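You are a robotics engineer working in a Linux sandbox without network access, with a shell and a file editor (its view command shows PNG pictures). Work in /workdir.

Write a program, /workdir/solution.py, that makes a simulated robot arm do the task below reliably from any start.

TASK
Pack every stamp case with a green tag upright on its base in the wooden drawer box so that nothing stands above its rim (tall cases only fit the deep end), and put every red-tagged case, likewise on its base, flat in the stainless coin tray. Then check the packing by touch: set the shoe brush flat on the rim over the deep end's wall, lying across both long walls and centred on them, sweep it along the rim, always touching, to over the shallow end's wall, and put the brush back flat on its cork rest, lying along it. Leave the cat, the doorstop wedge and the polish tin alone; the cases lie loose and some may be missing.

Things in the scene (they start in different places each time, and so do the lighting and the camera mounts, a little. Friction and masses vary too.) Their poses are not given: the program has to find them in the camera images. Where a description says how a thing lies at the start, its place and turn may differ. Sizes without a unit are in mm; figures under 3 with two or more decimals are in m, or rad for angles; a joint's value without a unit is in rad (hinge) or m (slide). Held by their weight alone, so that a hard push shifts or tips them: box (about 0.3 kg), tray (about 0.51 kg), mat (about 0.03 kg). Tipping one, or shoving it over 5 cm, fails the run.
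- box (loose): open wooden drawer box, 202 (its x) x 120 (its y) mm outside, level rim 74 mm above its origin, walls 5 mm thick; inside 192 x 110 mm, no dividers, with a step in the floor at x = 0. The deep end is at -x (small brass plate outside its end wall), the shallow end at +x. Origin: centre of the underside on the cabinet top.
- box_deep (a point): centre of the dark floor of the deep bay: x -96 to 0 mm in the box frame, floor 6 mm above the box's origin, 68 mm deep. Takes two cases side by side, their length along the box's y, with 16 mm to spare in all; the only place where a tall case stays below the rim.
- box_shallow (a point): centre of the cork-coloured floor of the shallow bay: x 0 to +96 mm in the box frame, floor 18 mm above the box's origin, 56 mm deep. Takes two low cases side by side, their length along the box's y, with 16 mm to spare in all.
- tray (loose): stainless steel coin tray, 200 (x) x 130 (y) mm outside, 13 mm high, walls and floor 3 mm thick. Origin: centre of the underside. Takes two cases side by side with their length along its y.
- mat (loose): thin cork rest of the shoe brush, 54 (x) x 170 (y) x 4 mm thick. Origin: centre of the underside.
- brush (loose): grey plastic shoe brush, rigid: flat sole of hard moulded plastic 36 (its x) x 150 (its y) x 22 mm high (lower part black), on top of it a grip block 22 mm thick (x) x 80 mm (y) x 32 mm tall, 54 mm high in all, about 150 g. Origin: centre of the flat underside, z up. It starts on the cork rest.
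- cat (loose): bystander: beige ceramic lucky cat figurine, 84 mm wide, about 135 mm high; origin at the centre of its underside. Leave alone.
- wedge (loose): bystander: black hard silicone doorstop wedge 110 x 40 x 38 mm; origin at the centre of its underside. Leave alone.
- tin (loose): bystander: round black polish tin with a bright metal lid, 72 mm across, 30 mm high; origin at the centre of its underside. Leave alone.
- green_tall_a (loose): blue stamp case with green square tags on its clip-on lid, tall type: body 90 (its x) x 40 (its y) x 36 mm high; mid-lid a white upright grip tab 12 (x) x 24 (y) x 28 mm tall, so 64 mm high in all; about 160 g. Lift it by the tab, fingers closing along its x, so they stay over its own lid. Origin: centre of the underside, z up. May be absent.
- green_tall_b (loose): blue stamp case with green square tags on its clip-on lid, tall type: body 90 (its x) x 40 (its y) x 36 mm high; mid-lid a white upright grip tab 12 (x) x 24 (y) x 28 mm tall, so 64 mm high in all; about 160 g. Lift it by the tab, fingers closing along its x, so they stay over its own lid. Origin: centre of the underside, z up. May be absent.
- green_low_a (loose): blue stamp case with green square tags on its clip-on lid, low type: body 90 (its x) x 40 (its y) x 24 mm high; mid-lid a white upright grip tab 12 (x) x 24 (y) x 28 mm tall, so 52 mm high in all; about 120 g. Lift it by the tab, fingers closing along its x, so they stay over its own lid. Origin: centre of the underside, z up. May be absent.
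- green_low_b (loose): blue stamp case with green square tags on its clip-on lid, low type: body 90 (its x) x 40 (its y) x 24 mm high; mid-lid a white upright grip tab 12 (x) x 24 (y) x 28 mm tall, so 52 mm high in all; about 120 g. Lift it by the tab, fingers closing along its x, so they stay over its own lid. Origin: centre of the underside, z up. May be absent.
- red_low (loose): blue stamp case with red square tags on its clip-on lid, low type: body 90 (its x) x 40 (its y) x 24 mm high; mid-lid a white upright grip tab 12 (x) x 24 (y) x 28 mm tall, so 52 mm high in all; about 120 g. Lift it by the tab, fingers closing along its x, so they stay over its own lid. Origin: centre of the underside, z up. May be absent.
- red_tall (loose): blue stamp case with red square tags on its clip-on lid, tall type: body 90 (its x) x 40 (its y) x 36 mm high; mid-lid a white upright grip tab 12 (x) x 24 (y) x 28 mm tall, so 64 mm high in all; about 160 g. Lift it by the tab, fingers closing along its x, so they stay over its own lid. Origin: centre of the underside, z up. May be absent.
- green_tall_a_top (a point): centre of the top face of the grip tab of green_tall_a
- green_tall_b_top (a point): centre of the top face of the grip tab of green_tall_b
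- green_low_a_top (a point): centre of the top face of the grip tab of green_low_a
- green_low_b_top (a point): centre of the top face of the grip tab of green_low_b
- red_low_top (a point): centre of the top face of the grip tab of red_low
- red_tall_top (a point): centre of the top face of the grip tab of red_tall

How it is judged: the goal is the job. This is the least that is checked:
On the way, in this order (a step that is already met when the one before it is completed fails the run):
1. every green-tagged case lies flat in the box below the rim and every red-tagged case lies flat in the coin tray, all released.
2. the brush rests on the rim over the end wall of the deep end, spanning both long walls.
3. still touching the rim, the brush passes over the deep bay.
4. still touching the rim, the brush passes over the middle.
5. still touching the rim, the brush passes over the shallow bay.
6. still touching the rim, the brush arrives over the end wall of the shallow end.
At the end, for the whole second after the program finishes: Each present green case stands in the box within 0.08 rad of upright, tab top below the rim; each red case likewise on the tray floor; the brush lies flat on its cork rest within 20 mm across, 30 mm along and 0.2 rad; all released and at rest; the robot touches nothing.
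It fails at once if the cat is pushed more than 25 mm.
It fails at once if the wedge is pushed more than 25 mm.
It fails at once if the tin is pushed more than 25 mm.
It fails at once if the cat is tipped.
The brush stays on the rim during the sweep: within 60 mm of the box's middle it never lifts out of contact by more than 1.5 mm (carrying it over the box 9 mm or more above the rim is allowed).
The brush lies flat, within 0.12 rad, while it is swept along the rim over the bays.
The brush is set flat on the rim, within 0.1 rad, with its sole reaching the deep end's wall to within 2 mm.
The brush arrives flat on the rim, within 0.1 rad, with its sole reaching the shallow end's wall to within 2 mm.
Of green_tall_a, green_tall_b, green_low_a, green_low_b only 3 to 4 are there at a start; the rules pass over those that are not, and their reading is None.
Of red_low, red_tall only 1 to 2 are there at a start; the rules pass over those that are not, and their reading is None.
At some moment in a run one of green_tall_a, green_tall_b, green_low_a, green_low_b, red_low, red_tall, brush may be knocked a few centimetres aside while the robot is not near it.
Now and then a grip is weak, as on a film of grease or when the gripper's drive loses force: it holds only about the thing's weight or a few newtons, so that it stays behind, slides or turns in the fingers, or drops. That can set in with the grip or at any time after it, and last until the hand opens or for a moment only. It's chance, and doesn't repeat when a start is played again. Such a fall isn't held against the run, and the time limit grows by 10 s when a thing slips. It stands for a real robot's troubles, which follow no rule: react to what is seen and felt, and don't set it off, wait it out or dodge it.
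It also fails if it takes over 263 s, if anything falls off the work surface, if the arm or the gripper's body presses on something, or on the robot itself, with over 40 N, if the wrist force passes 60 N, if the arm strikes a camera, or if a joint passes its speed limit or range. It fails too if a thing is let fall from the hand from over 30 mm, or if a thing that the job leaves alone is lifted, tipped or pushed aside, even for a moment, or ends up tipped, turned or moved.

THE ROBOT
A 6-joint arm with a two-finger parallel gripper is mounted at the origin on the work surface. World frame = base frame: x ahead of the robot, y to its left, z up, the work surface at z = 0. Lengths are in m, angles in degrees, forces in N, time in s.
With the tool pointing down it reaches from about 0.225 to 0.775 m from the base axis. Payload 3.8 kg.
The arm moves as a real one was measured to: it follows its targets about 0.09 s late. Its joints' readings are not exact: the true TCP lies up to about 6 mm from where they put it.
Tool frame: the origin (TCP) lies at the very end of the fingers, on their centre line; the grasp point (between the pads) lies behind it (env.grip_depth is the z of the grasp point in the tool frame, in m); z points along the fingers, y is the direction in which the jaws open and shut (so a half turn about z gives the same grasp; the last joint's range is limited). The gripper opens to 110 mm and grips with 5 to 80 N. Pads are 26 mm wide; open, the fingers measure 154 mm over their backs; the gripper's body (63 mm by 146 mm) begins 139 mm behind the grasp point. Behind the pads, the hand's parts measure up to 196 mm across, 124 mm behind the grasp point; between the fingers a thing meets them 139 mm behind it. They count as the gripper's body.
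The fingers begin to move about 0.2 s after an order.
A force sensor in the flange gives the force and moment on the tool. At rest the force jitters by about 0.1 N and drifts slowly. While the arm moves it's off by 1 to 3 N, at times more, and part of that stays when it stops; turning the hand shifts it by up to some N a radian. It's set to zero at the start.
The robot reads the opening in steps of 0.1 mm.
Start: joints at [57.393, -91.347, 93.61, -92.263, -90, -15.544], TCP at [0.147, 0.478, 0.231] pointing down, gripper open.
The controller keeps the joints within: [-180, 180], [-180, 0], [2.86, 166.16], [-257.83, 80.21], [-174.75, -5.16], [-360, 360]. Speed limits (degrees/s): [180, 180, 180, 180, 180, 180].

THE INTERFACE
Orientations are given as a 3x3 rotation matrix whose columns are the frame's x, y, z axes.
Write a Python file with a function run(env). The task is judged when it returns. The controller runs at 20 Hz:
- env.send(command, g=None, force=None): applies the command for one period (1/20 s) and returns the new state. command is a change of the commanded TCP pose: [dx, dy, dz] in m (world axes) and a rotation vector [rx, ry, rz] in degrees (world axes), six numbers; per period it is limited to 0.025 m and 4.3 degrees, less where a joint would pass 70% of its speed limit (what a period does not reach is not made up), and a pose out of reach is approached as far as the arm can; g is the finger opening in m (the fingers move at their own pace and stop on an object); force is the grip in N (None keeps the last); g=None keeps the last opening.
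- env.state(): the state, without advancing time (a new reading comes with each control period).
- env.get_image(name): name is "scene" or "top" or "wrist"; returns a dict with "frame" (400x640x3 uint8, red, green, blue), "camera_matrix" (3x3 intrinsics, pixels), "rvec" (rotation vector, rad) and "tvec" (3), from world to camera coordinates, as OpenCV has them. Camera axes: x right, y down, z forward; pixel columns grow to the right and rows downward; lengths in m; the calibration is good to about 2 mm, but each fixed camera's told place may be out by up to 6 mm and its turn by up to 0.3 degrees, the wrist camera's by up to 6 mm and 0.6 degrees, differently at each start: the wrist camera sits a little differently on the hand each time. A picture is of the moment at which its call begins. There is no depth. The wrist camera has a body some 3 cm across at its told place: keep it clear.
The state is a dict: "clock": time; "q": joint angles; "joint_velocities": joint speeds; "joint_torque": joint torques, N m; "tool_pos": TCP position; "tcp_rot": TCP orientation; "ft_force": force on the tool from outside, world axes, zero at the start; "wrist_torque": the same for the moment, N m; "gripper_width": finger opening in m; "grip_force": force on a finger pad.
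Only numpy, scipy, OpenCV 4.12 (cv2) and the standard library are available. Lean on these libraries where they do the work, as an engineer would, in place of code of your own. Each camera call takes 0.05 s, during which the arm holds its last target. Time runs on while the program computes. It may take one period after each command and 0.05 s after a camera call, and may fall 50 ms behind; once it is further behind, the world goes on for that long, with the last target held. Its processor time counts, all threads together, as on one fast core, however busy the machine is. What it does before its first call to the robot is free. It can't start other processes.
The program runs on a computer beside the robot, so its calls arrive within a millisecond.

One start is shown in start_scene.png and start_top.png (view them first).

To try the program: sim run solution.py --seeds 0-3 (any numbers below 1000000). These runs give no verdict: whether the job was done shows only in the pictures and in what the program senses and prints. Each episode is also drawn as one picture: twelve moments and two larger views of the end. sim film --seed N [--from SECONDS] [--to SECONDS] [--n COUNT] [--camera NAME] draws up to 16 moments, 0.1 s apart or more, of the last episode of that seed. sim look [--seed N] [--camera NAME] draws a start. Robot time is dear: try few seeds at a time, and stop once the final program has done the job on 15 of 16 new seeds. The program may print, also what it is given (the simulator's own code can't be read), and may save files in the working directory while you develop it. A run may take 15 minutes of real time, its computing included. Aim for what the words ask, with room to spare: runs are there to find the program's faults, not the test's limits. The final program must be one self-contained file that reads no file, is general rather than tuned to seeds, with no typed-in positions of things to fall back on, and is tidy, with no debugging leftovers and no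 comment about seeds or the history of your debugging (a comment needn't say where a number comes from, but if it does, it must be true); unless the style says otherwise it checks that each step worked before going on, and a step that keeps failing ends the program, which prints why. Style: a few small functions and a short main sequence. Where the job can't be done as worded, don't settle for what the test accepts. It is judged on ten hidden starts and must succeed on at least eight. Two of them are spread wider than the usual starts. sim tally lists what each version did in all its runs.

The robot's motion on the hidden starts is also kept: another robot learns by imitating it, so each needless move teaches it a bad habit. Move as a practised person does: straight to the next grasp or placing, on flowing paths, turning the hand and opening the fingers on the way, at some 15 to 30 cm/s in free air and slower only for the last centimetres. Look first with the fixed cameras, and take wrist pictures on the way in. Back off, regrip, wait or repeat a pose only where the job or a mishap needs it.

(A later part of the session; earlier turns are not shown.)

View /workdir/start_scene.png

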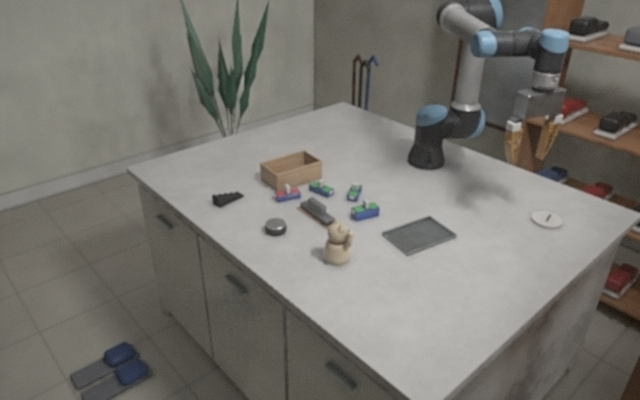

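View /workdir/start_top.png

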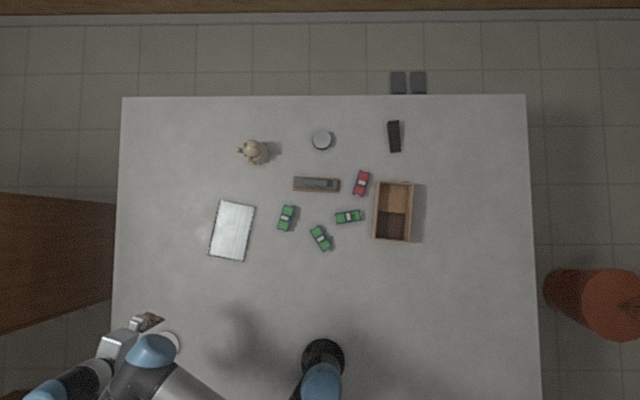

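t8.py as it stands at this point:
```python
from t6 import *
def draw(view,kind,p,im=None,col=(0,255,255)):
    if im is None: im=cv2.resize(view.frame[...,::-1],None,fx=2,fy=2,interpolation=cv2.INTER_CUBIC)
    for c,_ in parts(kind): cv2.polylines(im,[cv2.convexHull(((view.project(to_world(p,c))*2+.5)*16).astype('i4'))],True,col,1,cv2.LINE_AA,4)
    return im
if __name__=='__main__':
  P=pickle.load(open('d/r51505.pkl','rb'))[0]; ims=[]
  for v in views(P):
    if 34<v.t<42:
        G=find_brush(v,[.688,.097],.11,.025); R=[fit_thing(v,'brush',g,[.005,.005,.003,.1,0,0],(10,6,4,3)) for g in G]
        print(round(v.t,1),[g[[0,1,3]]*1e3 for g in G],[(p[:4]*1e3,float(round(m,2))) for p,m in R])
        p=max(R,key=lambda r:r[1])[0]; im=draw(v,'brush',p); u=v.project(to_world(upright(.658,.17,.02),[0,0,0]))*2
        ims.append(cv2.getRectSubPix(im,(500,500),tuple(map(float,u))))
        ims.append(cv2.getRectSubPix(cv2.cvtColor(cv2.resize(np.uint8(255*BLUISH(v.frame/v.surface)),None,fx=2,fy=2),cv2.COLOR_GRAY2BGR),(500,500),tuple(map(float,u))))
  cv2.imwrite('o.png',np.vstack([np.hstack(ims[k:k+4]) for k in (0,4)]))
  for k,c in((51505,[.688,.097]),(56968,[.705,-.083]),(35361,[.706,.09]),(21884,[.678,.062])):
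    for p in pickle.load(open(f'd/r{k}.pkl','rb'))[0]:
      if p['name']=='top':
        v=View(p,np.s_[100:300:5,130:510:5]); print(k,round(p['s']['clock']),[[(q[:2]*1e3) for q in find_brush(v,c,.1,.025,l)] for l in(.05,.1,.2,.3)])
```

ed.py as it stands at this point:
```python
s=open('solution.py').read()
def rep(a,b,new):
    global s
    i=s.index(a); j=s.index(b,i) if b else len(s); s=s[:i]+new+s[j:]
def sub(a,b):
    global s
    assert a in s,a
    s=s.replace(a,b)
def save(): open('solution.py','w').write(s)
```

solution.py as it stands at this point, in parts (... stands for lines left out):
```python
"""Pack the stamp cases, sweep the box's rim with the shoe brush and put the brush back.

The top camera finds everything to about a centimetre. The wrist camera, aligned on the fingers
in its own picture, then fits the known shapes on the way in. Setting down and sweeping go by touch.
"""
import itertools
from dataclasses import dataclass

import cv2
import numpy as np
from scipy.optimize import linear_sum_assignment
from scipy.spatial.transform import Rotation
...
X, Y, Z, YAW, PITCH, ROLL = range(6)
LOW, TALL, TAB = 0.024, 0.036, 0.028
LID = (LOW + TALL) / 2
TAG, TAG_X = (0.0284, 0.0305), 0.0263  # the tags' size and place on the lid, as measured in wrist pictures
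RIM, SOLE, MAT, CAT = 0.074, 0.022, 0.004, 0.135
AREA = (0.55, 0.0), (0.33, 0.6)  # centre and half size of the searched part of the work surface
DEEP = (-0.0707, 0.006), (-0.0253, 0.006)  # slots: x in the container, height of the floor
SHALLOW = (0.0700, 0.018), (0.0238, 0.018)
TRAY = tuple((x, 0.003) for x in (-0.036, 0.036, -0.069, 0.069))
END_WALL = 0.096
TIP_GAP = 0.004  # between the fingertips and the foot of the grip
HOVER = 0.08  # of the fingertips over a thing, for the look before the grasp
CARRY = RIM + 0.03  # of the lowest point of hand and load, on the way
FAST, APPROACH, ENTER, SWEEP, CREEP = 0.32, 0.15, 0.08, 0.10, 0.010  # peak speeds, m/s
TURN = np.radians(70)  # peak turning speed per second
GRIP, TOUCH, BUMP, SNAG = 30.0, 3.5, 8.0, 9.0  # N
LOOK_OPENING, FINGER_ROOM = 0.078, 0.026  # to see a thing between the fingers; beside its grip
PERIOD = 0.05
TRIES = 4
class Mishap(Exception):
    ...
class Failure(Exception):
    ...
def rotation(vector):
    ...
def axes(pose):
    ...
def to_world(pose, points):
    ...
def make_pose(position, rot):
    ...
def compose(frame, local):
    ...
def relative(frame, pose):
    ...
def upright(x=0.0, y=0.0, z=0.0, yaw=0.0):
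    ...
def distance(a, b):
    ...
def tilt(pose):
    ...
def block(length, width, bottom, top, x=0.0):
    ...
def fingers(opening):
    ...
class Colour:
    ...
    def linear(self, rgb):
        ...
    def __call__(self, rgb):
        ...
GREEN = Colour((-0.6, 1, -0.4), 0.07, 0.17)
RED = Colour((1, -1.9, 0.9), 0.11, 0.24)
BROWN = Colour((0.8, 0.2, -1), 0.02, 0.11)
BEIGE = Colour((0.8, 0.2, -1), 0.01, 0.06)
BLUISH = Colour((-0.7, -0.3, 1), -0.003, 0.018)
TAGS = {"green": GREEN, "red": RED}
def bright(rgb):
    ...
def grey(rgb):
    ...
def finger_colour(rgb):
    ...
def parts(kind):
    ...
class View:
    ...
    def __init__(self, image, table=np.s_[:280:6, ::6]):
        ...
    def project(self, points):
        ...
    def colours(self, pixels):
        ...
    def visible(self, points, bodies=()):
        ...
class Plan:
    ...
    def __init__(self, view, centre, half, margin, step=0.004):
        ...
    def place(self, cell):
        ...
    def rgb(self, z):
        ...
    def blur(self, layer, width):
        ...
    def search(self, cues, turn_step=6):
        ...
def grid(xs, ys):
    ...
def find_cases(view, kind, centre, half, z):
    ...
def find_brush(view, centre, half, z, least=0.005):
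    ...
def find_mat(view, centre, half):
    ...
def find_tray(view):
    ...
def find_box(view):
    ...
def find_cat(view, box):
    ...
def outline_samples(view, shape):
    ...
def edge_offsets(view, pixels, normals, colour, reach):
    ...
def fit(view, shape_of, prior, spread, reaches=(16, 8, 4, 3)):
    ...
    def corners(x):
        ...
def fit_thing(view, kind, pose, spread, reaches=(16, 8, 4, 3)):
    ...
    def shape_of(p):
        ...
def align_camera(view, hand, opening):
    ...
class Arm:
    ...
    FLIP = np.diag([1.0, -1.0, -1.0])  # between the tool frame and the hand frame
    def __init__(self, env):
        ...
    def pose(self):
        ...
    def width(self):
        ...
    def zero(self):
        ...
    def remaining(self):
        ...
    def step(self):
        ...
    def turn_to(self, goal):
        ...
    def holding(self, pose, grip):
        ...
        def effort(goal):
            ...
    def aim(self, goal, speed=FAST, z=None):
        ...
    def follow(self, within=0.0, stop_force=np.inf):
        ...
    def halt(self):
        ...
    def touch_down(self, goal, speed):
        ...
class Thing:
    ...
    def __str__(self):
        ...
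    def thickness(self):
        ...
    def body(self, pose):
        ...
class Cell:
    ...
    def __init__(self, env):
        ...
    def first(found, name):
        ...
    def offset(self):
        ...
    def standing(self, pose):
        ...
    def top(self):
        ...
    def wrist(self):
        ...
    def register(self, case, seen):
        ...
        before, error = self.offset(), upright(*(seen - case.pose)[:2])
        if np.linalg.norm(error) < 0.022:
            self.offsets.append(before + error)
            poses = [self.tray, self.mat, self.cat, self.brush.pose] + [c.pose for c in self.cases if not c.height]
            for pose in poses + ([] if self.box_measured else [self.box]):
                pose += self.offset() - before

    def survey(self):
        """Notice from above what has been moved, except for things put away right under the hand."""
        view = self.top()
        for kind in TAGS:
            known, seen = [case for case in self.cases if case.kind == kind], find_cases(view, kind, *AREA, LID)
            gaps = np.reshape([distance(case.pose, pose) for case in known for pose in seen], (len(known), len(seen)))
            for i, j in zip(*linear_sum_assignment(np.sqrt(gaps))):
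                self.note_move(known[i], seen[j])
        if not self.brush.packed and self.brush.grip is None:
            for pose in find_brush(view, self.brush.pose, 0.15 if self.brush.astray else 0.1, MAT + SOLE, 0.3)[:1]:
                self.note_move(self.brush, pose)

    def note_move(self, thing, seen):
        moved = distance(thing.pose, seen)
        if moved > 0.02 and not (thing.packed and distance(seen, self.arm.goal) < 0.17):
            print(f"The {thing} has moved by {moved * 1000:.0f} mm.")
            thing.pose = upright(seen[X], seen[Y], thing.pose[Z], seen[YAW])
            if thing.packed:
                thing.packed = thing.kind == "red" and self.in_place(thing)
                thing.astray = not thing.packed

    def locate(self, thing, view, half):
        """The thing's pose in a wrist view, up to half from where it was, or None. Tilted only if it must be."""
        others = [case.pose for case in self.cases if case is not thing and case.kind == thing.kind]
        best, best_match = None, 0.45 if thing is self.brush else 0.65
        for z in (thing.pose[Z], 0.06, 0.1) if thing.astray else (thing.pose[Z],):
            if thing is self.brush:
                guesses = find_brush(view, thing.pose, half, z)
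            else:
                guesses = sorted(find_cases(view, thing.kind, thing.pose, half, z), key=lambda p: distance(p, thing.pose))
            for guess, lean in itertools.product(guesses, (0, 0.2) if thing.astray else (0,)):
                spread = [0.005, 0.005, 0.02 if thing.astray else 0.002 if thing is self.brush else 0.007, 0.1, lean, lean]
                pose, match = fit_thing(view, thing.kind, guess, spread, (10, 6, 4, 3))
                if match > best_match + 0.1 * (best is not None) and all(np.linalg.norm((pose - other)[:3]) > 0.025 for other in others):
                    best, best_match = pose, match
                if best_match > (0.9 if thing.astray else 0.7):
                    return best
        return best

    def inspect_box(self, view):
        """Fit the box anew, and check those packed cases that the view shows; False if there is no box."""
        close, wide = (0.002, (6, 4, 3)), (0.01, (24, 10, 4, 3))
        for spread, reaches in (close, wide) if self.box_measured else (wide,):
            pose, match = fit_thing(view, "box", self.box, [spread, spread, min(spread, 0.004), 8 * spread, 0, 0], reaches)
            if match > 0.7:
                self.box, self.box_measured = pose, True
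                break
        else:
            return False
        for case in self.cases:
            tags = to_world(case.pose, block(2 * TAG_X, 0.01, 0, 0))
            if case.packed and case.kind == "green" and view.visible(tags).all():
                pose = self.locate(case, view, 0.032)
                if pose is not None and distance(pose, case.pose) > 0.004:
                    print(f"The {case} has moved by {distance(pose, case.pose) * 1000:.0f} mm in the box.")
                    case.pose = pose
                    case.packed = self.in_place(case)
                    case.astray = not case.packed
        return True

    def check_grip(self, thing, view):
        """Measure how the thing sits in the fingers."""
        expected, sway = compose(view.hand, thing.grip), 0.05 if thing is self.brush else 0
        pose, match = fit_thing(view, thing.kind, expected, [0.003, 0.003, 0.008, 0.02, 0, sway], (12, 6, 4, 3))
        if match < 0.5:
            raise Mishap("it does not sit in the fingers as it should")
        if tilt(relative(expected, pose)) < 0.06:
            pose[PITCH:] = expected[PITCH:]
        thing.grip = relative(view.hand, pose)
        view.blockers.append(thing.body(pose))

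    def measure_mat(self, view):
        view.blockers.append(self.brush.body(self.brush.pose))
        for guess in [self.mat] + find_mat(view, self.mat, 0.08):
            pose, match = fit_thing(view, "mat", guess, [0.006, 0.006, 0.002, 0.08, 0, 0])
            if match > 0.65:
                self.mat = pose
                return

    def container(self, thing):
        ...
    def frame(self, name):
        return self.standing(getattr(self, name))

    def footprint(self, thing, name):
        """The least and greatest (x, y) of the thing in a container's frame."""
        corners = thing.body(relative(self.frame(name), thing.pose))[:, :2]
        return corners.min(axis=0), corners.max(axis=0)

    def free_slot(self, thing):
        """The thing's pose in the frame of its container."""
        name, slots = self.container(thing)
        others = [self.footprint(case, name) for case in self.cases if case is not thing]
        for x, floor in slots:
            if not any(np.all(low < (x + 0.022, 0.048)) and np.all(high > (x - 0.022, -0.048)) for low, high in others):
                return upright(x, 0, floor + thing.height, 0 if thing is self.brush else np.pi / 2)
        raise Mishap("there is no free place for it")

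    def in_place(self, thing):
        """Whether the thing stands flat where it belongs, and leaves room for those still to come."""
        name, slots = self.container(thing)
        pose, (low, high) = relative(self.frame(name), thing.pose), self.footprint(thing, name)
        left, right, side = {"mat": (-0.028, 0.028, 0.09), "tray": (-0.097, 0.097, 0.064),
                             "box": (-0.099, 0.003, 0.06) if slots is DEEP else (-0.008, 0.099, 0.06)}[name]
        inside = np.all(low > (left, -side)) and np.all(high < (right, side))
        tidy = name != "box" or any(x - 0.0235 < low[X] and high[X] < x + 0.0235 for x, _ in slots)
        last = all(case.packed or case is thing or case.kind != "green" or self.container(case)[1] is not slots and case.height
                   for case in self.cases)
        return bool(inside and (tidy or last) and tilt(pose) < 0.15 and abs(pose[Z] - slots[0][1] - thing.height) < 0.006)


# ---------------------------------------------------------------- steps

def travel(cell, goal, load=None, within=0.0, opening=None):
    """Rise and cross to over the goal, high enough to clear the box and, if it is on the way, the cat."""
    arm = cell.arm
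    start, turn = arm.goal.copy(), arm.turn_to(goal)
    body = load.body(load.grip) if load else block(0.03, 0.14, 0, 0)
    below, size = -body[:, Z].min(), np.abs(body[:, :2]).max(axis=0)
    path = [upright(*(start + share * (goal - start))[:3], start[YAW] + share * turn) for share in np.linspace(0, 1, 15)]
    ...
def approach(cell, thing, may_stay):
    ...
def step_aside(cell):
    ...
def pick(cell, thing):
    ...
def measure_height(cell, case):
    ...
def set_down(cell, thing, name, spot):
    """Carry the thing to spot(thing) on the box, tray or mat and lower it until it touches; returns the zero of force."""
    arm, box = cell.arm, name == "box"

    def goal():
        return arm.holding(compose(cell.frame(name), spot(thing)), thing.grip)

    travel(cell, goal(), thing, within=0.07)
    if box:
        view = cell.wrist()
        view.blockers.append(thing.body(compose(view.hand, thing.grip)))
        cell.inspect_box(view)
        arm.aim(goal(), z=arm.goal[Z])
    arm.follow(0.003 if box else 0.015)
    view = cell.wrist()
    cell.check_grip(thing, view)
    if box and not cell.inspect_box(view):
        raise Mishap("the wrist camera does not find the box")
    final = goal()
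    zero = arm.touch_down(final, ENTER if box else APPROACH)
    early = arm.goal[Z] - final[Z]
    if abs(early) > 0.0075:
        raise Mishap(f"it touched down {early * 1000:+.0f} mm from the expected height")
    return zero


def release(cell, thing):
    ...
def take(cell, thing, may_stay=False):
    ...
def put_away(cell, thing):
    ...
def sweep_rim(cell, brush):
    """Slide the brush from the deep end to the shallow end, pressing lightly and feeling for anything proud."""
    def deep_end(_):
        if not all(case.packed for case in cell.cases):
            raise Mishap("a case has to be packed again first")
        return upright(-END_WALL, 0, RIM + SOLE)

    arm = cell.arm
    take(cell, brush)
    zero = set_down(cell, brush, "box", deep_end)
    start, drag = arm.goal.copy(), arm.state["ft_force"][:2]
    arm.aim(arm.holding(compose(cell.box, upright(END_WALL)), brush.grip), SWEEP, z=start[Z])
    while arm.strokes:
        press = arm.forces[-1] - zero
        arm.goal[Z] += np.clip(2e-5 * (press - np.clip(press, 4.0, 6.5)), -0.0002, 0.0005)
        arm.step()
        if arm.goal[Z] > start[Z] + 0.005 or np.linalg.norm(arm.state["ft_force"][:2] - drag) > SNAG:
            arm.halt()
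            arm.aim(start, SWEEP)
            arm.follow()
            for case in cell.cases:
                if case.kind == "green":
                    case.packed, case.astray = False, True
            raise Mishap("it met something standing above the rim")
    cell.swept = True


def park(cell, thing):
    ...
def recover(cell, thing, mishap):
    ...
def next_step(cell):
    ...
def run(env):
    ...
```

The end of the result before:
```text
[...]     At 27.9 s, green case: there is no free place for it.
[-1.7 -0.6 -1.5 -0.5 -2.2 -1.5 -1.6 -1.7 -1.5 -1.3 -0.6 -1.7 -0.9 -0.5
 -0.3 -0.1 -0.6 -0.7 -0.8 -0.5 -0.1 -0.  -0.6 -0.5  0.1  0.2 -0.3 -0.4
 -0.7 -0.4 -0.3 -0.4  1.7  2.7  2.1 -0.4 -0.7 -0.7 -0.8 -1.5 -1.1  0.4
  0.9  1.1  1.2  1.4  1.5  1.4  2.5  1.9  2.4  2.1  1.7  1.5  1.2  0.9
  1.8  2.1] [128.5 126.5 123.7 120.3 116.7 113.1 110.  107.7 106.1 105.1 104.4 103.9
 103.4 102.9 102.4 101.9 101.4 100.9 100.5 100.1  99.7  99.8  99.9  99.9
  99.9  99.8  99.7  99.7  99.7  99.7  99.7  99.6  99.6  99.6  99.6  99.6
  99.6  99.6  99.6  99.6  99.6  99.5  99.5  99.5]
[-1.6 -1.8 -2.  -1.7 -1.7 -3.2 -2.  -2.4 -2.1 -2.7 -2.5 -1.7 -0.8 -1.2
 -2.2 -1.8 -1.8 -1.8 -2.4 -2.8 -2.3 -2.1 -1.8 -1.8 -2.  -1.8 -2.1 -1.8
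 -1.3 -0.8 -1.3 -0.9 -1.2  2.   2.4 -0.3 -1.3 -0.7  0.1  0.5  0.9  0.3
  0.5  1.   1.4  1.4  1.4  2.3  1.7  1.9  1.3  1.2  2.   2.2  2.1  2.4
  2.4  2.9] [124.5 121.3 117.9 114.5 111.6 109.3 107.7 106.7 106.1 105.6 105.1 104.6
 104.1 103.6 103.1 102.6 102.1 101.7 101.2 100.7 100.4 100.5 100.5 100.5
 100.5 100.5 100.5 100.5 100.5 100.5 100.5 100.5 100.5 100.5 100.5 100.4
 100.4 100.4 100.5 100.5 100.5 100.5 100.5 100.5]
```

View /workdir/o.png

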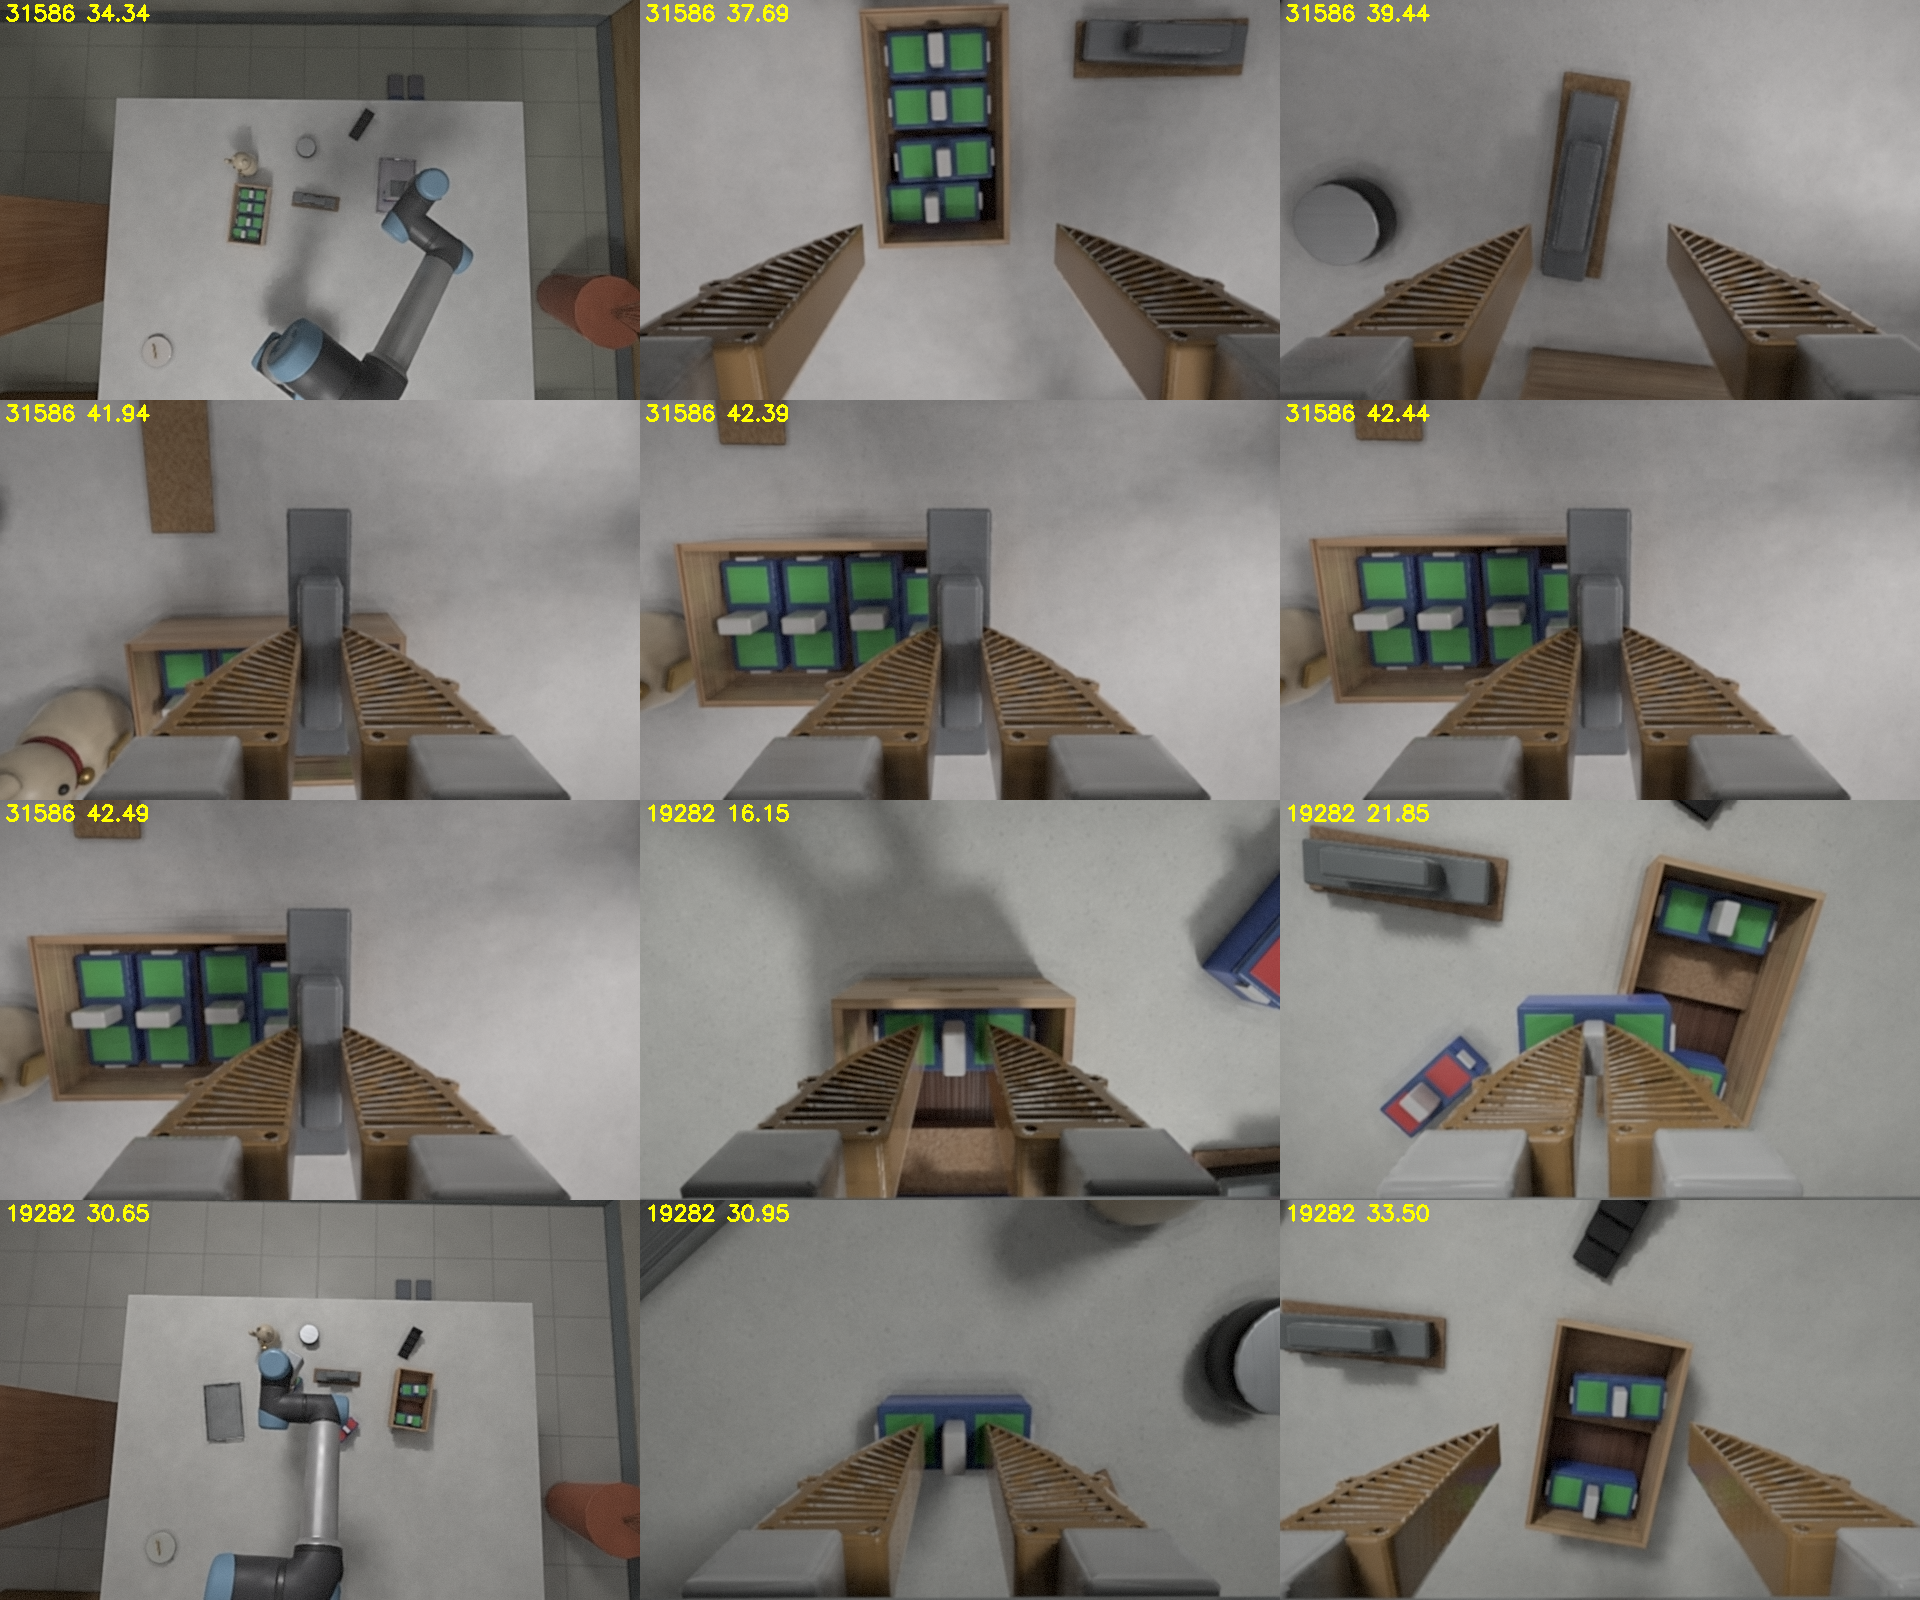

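```bash
cd /workdir; grep -A60 "seed 6" out.txt | grep released | head -5; cat > t13.py <<'E'
from t8 import *
ims=[]
for v in views(pickle.load(open('d/r31586.pkl','rb'))[0]):
    if 37<v.t<38 or 41<v.t<42.47:
        if v.t>41: v.blockers.append(to_world(v.hand,block(.15,.036,-.026,-.004)))
        b=upright(.517,.232,.002,6.233)
        for sp,re in((.002,(6,4,3)),(.01,(24,10,4,3))):
            p,m=fit_thing(v,'box',b,[sp,sp,min(sp,.004),8*sp,0,0],re); print(v.t,p*1e3,m,v.surface)
        im=draw(v,'box',p); sh=[(to_world(p,c),k) for c,k in parts('box')]; w,n,o=outline_samples(v,sh); X3=w@np.vstack([c for c,_ in sh]); px=v.project(X3); off=edge_offsets(v,px,n,BROWN,3)
        for q,x,s in zip(px,off,v.visible(X3)):
            if s: cv2.circle(im,tuple((q*2).astype(int)),3,(0,255,0) if abs(x)<1.2 else (0,0,255) if x==x else (255,0,0),-1)
        ims.append(im[100:750,:900])
cv2.imwrite('o.png',np.vstack([np.hstack(ims[:2]),np.hstack(ims[2:4])]))
E
python3 t13.py
```

View /workdir/o.png

```text
    7.3  released [-70.6, 0.0, 41.1, 1571.4, -3.3, -3.6] box [519.4, 233.4, 1.5, 6236.0]
    13.4  released [70.0, 0.0, 41.6, 1572.2, -2.3, 0.1] box [519.4, 233.6, 1.7, 6234.3]
    20.9  released [-25.3, 0.2, 40.6, -1568.9, -9.8, 5.4] box [519.5, 233.3, 2.1, 6236.4]
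    28.9  released [23.7, 0.1, 40.8, -1569.6, -4.0, 3.0] box [520.3, 237.3, 2.1, 6186.8]
    34.7  released [-36.3, -0.1, 40.6, -1570.0, -6.0, 7.4] box [520.3, 237.3, 2.1, 6186.8]
37.6917 [ 520.2  237.5    2.6 6186.3    0.     0. ] 0.831858407079646 [154.1 151.5 150.4]
37.6917 [ 520.3  237.5    3.  6185.9    0.     0. ] 0.8155339805825242 [154.1 151.5 150.4]
41.9417 [ 520.4  235.9    3.8 6228.9    0.     0. ] 0.49122807017543857 [146.7 144.5 143.5]
41.9417 [ 522.5  239.4    2.5 6187.4    0.     0. ] 1.0 [146.7 144.5 143.5]
42.3917 [ 521.4  238.     3.4 6204.5    0.     0. ] 0.35555555555555557 [147.9 145.5 144.4]
42.3917 [ 527.5  242.4   -3.9 6181.9    0.     0. ] 0.5909090909090909 [147.9 145.5 144.4]
42.4417 [ 520.3  236.9    4.1 6217.8    0.     0. ] 0.29347826086956524 [148.9 146.5 145.4]
42.4417 [ 526.1  241.3   -2.1 6184.1    0.     0. ] 0.6444444444444445 [148.9 146.5 145.4]
```

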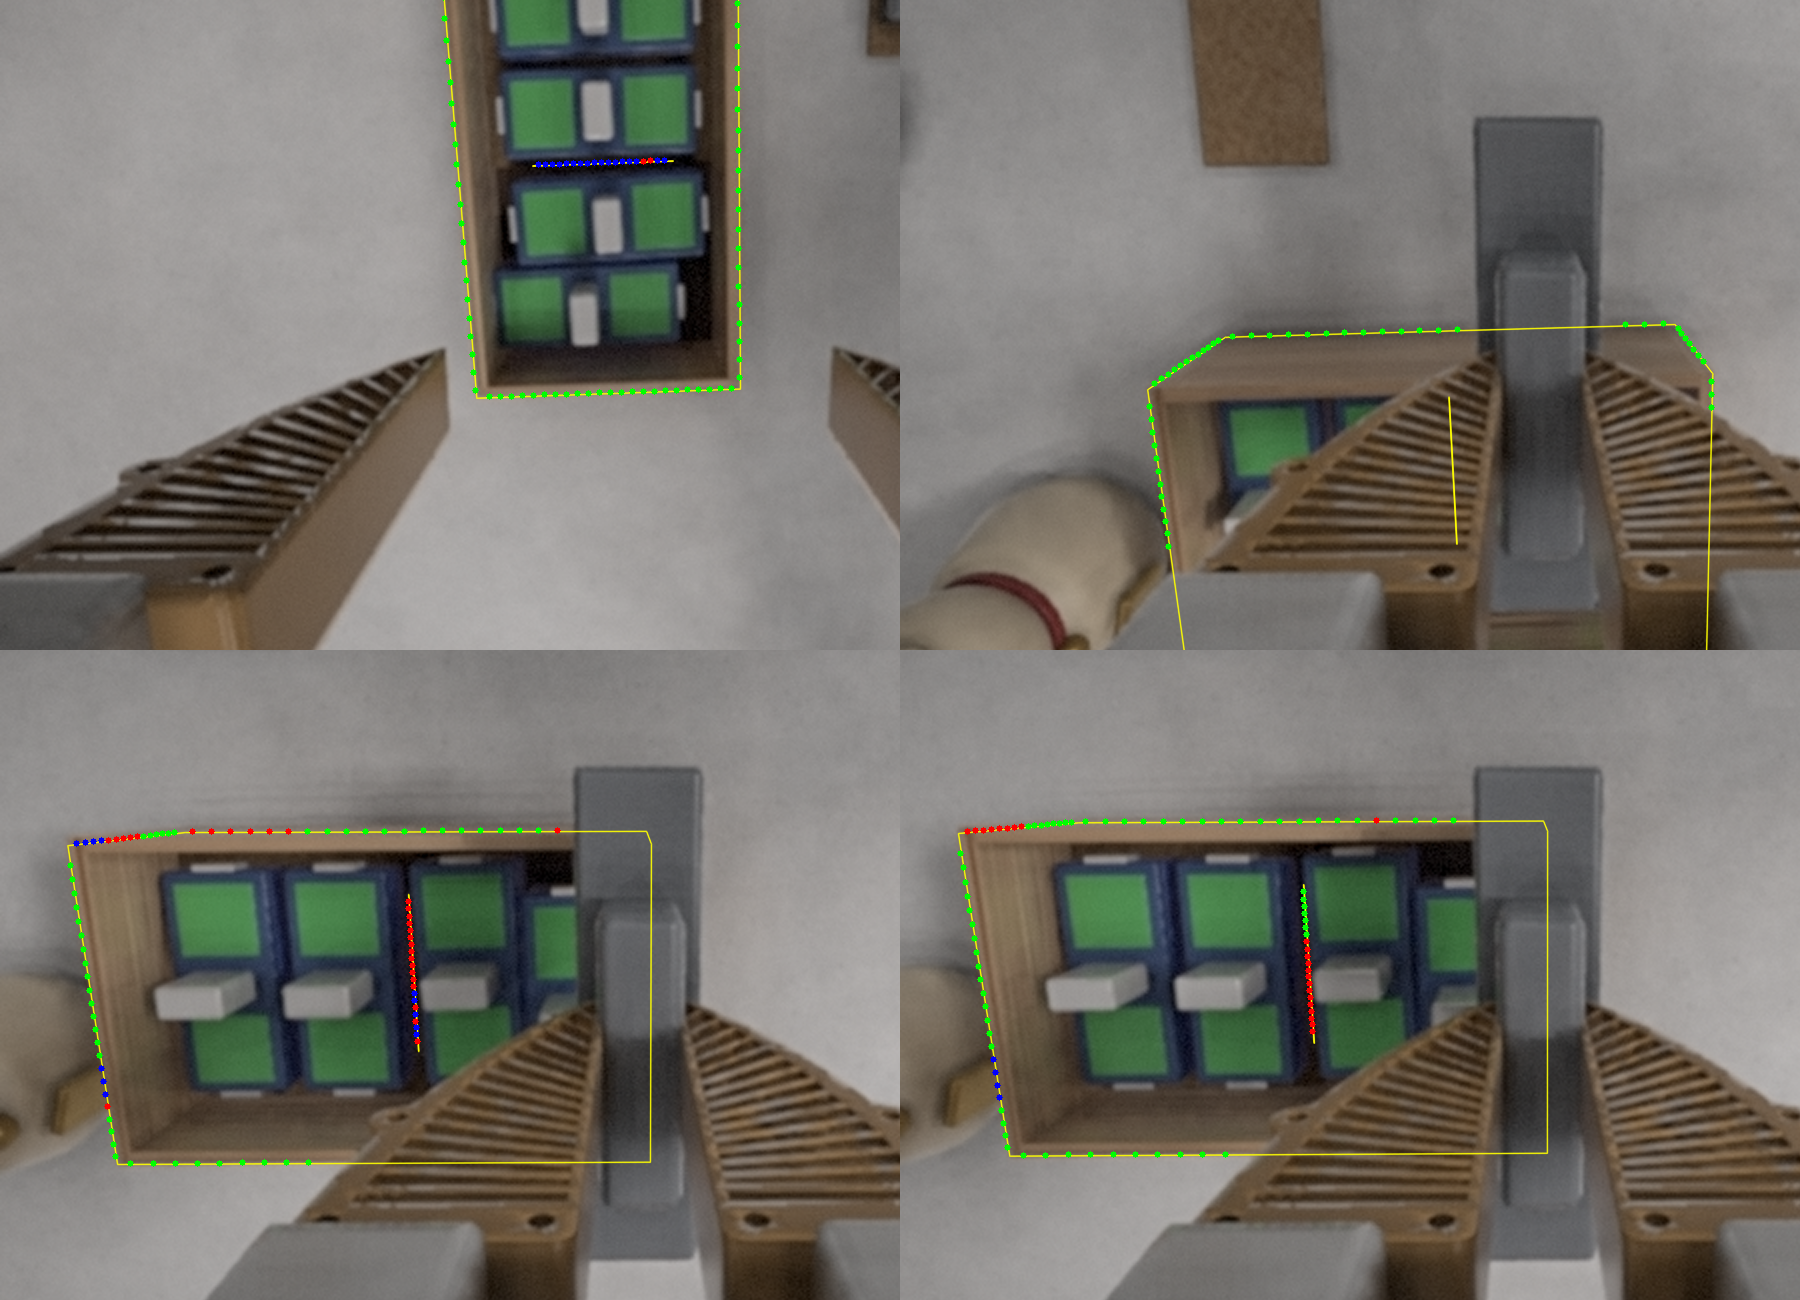

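```bash
cd /workdir; python3 - <<'E'
from ed import *
rep("    def inspect_box","    def measure_mat",'''    def measure_box(self, view):
        """Fit the box anew, moving the cases in it along; False if the view does not show it."""
        inside = [case for case in self.cases if case.packed and case.kind == "green"]
        view = copy.copy(view)
        view.blockers = view.blockers + [case.body(case.pose) for case in inside]
        close, wide = (0.002, (6, 4, 3)), (0.01, (24, 10, 4, 3))
        for spread, reaches in (close, wide) if self.box_measured else (wide,):
            pose, match = fit_thing(view, "box", self.box, [spread, spread, 0.003, 8 * spread, 0, 0], reaches)
            if match > (0.8 if spread == close[0] else 0.55):
                for case in inside:
                    case.pose = compose(self.standing(pose), relative(self.frame("box"), case.pose))
                self.box, self.box_measured = pose, True
                return True
        return False

    def check_packed(self, view):
        """Check the cases in the box that a wrist view shows."""
        for case in self.cases:
            tags = to_world(case.pose, block(2 * TAG_X, 0.01, 0, 0))
            if case.packed and case.kind == "green" and view.visible(tags).all():
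                pose = self.locate(case, view, 0.032)
                if pose is not None and distance(pose, case.pose) > 0.004:
                    self.note_move(case, pose, 0.001)

''')
sub("import itertools","import copy\nimport itertools")
rep("    def survey","    def locate",'''    def survey(self):
        """Notice from above what has been moved, except for cases put away right under the hand."""
        view, sightings = self.top(), []
        for kind in TAGS:
            known, seen = [case for case in self.cases if case.kind == kind], find_cases(view, kind, *AREA, LID)
            gaps = np.reshape([distance(case.pose, pose) for case in known for pose in seen], (len(known), len(seen)))
            sightings += [(known[i], seen[j]) for i, j in zip(*linear_sum_assignment(np.sqrt(gaps)))]
        if not self.brush.packed and self.brush.grip is None:
            sightings += [(self.brush, pose) for pose in find_brush(view, self.brush.pose, 0.12, MAT + SOLE, 0.3)[:1]]
        camera = -view.shift @ view.rot
        for thing, pose in sightings:
            pose[:3] += (pose[:3] - camera) * (thing.pose[Z] - pose[Z]) / (pose[Z] - camera[Z])
            if distance(thing.pose, pose) > 0.02 and not (thing.packed and distance(pose, self.arm.goal) < 0.17):
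                self.note_move(thing, pose, 0.005)

    def note_move(self, thing, pose, accuracy):
        print(f"The {thing} has moved by {distance(thing.pose, pose) * 1000:.0f} mm.")
        thing.pose = pose
        if thing.packed and not self.in_place(thing, accuracy):
            thing.packed, thing.astray = False, True

''')
rep("    def free_slot","\n\n# ------",'''    def free_slot(self, thing):
        """The thing's pose in the frame of its container. Cases that take up its room must be packed again."""
        name, slots = self.container(thing)
        others = {case: self.footprint(case, name) for case in self.cases if case is not thing}
        for x, floor in slots:
            in_the_way = [case for case, (low, high) in others.items()
                          if np.all(low < (x + 0.0215, 0.048)) and np.all(high > (x - 0.0215, -0.048))]
            if not in_the_way:
                return upright(x, 0, floor + thing.height, 0 if thing is self.brush else np.pi / 2)
        for case in in_the_way:
            case.packed, case.astray = False, True
        raise Mishap("there is no free place for it")

    def in_place(self, thing, accuracy=0.002):
        """Whether the thing stands flat where it belongs, and leaves room for a case still to come beside it."""
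        name, slots = self.container(thing)
        pose, (low, high) = relative(self.frame(name), thing.pose), self.footprint(thing, name)
        left, right, side = {"mat": (-0.027, 0.027, 0.088), "tray": (-0.095, 0.095, 0.062),
                             "box": (-0.097, 0.001, 0.058) if slots is DEEP else (-0.008, 0.097, 0.058)}[name]
        inside = np.all(low + accuracy > (left, -side)) and np.all(high - accuracy < (right, side))
        flat = tilt(pose) < 0.15 and abs(pose[Z] - slots[0][1] - thing.height) < 0.006
        tidy = any(x - 0.0235 < low[X] and high[X] < x + 0.0235 for x, _ in slots)
        awaited = name == "box" and any(case is not thing and case.kind == "green" and not case.packed
                                        and case.height in (0, thing.height) for case in self.cases)
        return inside and flat and (tidy or not awaited)
''')
sub("        cell.inspect_box(view)\n","        if cell.measure_box(view):\n            cell.check_packed(view)\n")
sub('''    if box and not cell.inspect_box(view):
        raise Mishap("the wrist camera does not find the box")
''','''    if box:
        if not cell.measure_box(view):
            raise Mishap("the wrist camera does not find the box")
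        cell.check_packed(view)
''')
sub('''    while arm.strokes:
        press''','''    arm.goal[Z] -= 0.0003
    while arm.strokes:
        press''')
save()
E
cat > inj.py <<'E'

_S=dict(n=0,held=False,t=0,drop=0,done=0)
_PLAN={}
def _inject(s,c,g):
    st=s.e.state()
    if not _PLAN:
        r=np.random.default_rng(int(abs(_P[1]['tvec'].sum())*1e6)); _PLAN.update({int(k):float(r.uniform(.5,2.2)) for k in (r.integers(1,3),r.integers(4,6),7)})
    held=g==0 and .006<st['gripper_width']<.023 and st['grip_force']>15
    if held and not _S['held']: _S.update(n=_S['n']+1,t=st['clock'],held=True)
    if g>0: _S['held']=False
    if held and _S['n'] in _PLAN and st['clock']>_S['t']+_PLAN[_S['n']]:
        del _PLAN[_S['n']]; _PLAN[99]=0; _S['drop']=3; _S['w']=st['gripper_width']+.008; print('INJECT DROP',_t(),_f(st['tool_pos']))
    if _S['drop']: _S['drop']-=1; g=_S['w']
    return c,g
E
cat > show.sh <<'E'
grep -vE "in hand|printed|drawn|peaks" out.txt | cut -c1-190 | sed 's/box \[.*//; s/grip \[.*//' | awk '/picked/{printf "%s",$0;next} /touch early/{printf "%s",$0;next} /seen/{printf "%s",$0;next} {print}' | tr -s ' '
E
cat solution.py hook.py inj.py > dev.py && sim run dev.py --seeds 6-9 > out.txt; sh show.sh
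```

```text
seed 6: stopped at 0.00 s: the program stopped with an error, or used up its computing time (0.0 s)
 Traceback (most recent call last):
 File "/workdir/dev.py", line 951, in <module>
 _cg=Cell.check_grip
 ^^^^^^^^^^^^^^^
 AttributeError: type object 'Cell' has no attribute 'check_grip'
seed 7: stopped at 0.00 s: the program stopped with an error, or used up its computing time (0.0 s)
 Traceback (most recent call last):
 File "/workdir/dev.py", line 951, in <module>
 _cg=Cell.check_grip
 ^^^^^^^^^^^^^^^
 AttributeError: type object 'Cell' has no attribute 'check_grip'
seed 8: stopped at 0.00 s: the program stopped with an error, or used up its computing time (0.0 s)
 Traceback (most recent call last):
 File "/workdir/dev.py", line 951, in <module>
 _cg=Cell.check_grip
 ^^^^^^^^^^^^^^^
 AttributeError: type object 'Cell' has no attribute 'check_grip'
seed 9: stopped at 0.00 s: the program stopped with an error, or used up its computing time (0.0 s)
 Traceback (most recent call last):
 File "/workdir/dev.py", line 951, in <module>
 _cg=Cell.check_grip
 ^^^^^^^^^^^^^^^
 AttributeError: type object 'Cell' has no attribute 'check_grip'
4 run
```

```bash
cd /workdir; python3 - <<'E'
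from ed import *
sub("    def measure_box",'''    def check_grip(self, thing, view):
        """Measure how the thing sits in the fingers."""
        expected, sway = compose(view.hand, thing.grip), 0.05 if thing is self.brush else 0
        pose, match = fit_thing(view, thing.kind, expected, [0.003, 0.003, 0.008, 0.02, 0, sway], (12, 6, 4, 3))
        if match < 0.45:
            raise Mishap("it does not sit in the fingers as it should")
        if tilt(relative(expected, pose)) < 0.06:
            pose[PITCH:] = expected[PITCH:]
        thing.grip = relative(view.hand, pose)
        view.blockers.append(thing.body(pose))

    def measure_box''')
save()
E
cat solution.py hook.py inj.py > dev.py && python3 -c "import dev" && sim run dev.py --seeds 6-9 > out.txt; sh show.sh
```

```text
seed 6: ran (44.71 s, 0.36 s of it while the program computed)
 2.3 seen green [420.3, 91.1, 34.9, 1364.6, 0.0, 0.0] 3.4 picked lid 35.5 0.036 INJECT DROP 5.3 [448.5, 236.8, 117.1]
 At 5.8 s, green case: it slipped out of the fingers.
 7.1 seen green [457.7, 225.5, 41.7, 1495.7, 0.0, 0.0] 8.2 picked lid 41.7 0.036 10.7 touch early 7.1 F 13.2 11.1 released [-70.4, 0.1, 40.9, 1568.3, -7.1, -3.8] 
 12.2 seen green [482.3, 41.9, 23.7, 1206.2, 0.0, 0.0] 13.4 picked lid 24.0 0.024 16.9 touch early 1.3 F 7.6 17.2 released [70.1, -0.1, 41.3, 1571.2, -5.9, -0.2] 
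 19.1 seen green [413.3, -81.0, 34.4, -1248.6, 0.0, 0.0] 20.1 picked lid 35.1 0.036 INJECT DROP 21.6 [466.5, 125.3, 143.3]
 At 22.1 s, green case: it slipped out of the fingers.
 At 26.4 s, green case: the wrist camera does not find it.
 At 32.0 s, green case: the wrist camera does not find it.
 At 37.6 s, green case: the wrist camera does not find it.
 At 43.2 s, green case: the wrist camera does not find it.
 Stopped: the green case went wrong 5 times.
 log 31586
seed 7: ran (55.5 s)
 2.2 seen green [508.1, 185.1, 23.8, 608.6, 0.0, 0.0] 3.5 picked lid 24.2 0.024 At 3.8 s, green case: it slipped out of the fingers.
 5.0 seen green [508.0, 185.3, 23.0, 609.6, 0.0, 0.0] 6.2 picked lid 23.0 0.024 10.9 touch early 1.8 F 5.1 11.3 released [69.9, -0.1, 42.1, 1572.8, -3.5, -6.8] 
 13.3 seen green [504.6, 52.3, 35.5, -1312.3, 0.0, 0.0] 14.4 picked lid 36.0 0.036 18.6 touch early 1.3 F 7.0 19.0 released [-70.5, -0.0, 41.2, -1571.3, -3.5, 10.2] 
 21.6 seen green [613.0, 123.2, 36.2, -505.7, 0.0, 0.0] 22.7 picked lid 36.6 0.036 27.2 touch early 1.2 F 6.5 27.6 released [-25.4, -0.2, 40.0, -1571.0, 7.3, -6.1] 
 29.1 seen red [468.0, -73.5, 36.0, -722.6, 0.0, 0.0] 30.2 picked lid 36.2 0.036 INJECT DROP 31.0 [468.5, -49.8, 143.7]
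 At 31.4 s, red case: it slipped out of the fingers.
 33.0 seen red [442.1, 36.8, 35.5, -881.3, 0.0, 0.0] 34.1 picked lid 35.5 0.036 37.2 touch early 1.8 F 7.9 The green case has moved by 37 mm.
 37.6 released [-36.2, 0.2, 40.3, -1568.4, -4.3, 1.6] 
 39.9 seen brush [657.1, -37.9, 26.6, -0.2, 0.0, 0.0] 41.0 picked lid 26.6 0.022 INJECT DROP 42.0 [602.6, -113.9, 129.9]
 At 42.5 s, brush: it slipped out of the fingers.
 44.0 seen brush [527.7, -130.8, 22.9, 207.8, 0.0, 0.0] 45.2 picked lid 22.9 0.022 47.6 touch early -2.0 F 9.4 50.6 sweep F [7.0, 5.0, 5.0, 4.0, 6.0, 7.0, 7.0, 9.0, 7.0, 8.0, 8.0, 8.0] z [100.9, 101.0, 101.3, 101.7, 102.0] Fh 2.3 mat [657.6, -38.8, -0.3, -45.8]
 53.3 touch early 0.4 F 4.0 53.7 released [-0.9, -1.8, 28.2, 5.0, -6.0, 34.0] 
 Done: 4 cases packed, the rim swept and the brush put back.
 log 19282
seed 8: ran (75.88 s, 0.08 s of it while the program computed)
 2.6 seen green [458.1, 15.9, 24.1, 387.4, 0.0, 0.0] 3.9 picked lid 24.2 0.024 INJECT DROP 5.8 [444.6, 328.5, 131.8]
 At 6.2 s, green case: it slipped out of the fingers.
 7.3 seen green [442.7, 382.8, 40.8, -1448.0, 0.0, 0.0] 9.7 seen green [633.7, -93.0, 36.9, -614.2, 0.0, 0.0] 10.8 picked lid 37.1 0.036 16.1 touch early 0.8 F 5.7 The red case has moved by 65 mm.
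 16.4 released [-70.5, 0.3, 40.2, -1577.0, -17.1, 8.4] 
 19.2 seen green [545.5, -156.0, 37.2, 308.1, 0.0, 0.0] 20.4 picked lid 37.5 0.036 25.6 touch early 0.8 F 7.8 26.1 released [-24.9, 0.1, 39.2, 1575.4, -5.7, -12.2] 
 29.1 seen green [644.4, -196.0, 25.3, 227.9, 0.0, 0.0] 30.4 picked lid 25.7 0.024 INJECT DROP 31.6 [607.9, -112.7, 131.5]
 At 32.0 s, green case: it slipped out of the fingers.
 33.5 seen green [577.2, -21.0, 23.2, 648.3, 0.0, 0.0] 34.8 picked lid 23.2 0.024 39.3 touch early -0.0 F 11.0 39.7 released [24.0, 0.1, 40.7, 1567.2, 4.4, -11.1] 
 40.5 seen red [471.7, 267.0, 37.6, 1387.2, 0.0, 0.0] 41.6 picked lid 37.6 0.036 46.0 touch early 1.4 F 10.0 46.5 released [-35.6, -0.2, 41.1, 1572.7, -4.7, -11.2] 
 48.5 seen red [557.4, 78.0, 26.2, 1467.3, 0.0, 0.0] 49.8 picked lid 25.6 0.024 INJECT DROP 51.5 [567.3, -189.1, 132.5]
 At 51.9 s, red case: it slipped out of the fingers.
 54.1 seen red [600.6, -324.7, 35.1, 309.1, 0.0, 0.0] 55.5 picked lid 35.1 0.024 58.4 touch early 2.0 F 5.0 58.8 released [36.6, -0.2, 29.3, 1578.3, 6.6, -7.9] 
 61.0 seen brush [681.8, 83.6, 27.0, -87.5, 0.0, 0.0] 62.1 picked lid 27.0 0.022 66.6 touch early -3.9 F 4.5 69.7 sweep F [5.0, 3.0, 3.0, 3.0, 4.0, 5.0, 4.0, 5.0, 3.0, 6.0, 5.0, 5.0] z [100.8, 100.8, 100.8, 100.9, 100.9] Fh 3.1 mat [683.3, 79.1, 2.2, -68.2]
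 73.6 touch early -0.4 F 4.1 74.0 released [0.0, -0.7, 26.7, -1.5, -3.5, 34.2] 
 Done: 6 cases packed, the rim swept and the brush put back.
 log 16712
seed 9: ran (64.26 s, 0.21 s of it while the program computed)
 2.4 seen green [482.8, 156.0, 22.9, 460.0, 0.0, 0.0] 3.6 picked lid 23.6 0.024 INJECT DROP 4.4 [485.2, 136.3, 131.4]
 At 4.9 s, green case: it slipped out of the fingers.
 6.3 seen green [481.2, 81.5, 21.5, 527.2, 0.0, 0.0] 7.5 picked lid 21.5 0.024 11.9 touch early 1.4 F 6.6 12.3 released [70.2, -0.1, 40.5, 1573.9, -0.0, -2.0] 
 13.2 seen green [519.5, -193.5, 36.3, 1507.3, 0.0, 0.0] 14.3 picked lid 36.5 0.036 17.9 touch early 1.0 F 9.8 18.3 released [-70.3, -0.2, 41.2, 1572.2, 3.8, -19.0] 
 20.6 seen green [424.0, -103.2, 23.7, -181.6, 0.0, 0.0] 21.9 picked lid 23.7 0.024 25.8 touch early 1.4 F 6.8 26.2 released [23.8, -0.0, 40.8, -1574.0, -10.3, -13.8] 
 27.3 seen green [602.6, -165.1, 35.7, -1532.8, 0.0, 0.0] 28.4 picked lid 36.3 0.036 INJECT DROP 29.7 [497.5, -300.4, 143.4]
 At 30.0 s, green case: it does not sit in the fingers as it should.
 At 30.1 s, green case: it does not sit in the fingers as it should.
 At 30.2 s, green case: it slipped out of the fingers.
 31.1 seen green [442.4, -357.9, 41.3, -1457.3, 0.0, 0.0] 32.5 seen red [596.9, -54.2, 25.7, -539.5, 0.0, 0.0] 33.7 picked lid 25.4 0.024 37.2 touch early 2.0 F 9.0 37.6 released [-36.2, 0.2, 28.2, -1566.1, -3.4, -13.3] 
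 39.3 seen red [499.4, 16.5, 36.7, 879.7, 0.0, 0.0] 40.4 picked lid 36.4 0.036 INJECT DROP 41.4 [512.9, 72.1, 144.2]
 At 41.8 s, red case: it slipped out of the fingers.
 43.3 seen red [528.7, 165.2, 35.9, 1375.4, 0.0, 0.0] 44.5 picked lid 35.9 0.036 47.1 touch early 1.9 F 6.8 47.5 released [35.9, -0.1, 40.9, 1573.5, -6.7, 12.2] 
 50.4 seen brush [643.7, 48.1, 22.7, -85.8, 0.0, 0.0] 51.6 picked lid 22.7 0.022 The green case has moved by 5 mm.
 55.6 touch early -2.6 F 8.9 58.7 sweep F [8.0, 5.0, 4.0, 4.0, 4.0, 6.0, 7.0, 7.0, 8.0, 8.0, 7.0, 8.0] z [99.8, 99.9, 100.1, 100.4, 100.7] Fh 2.9 mat [711.2, -11.0, 0.0, -111.5]
 62.0 touch early -2.3 F 3.7 62.4 released [0.1, 0.3, 28.6, 0.9, -14.3, 21.8] 
 Done: 6 cases packed, the rim swept and the brush put back.
 log 68079
4 run
```

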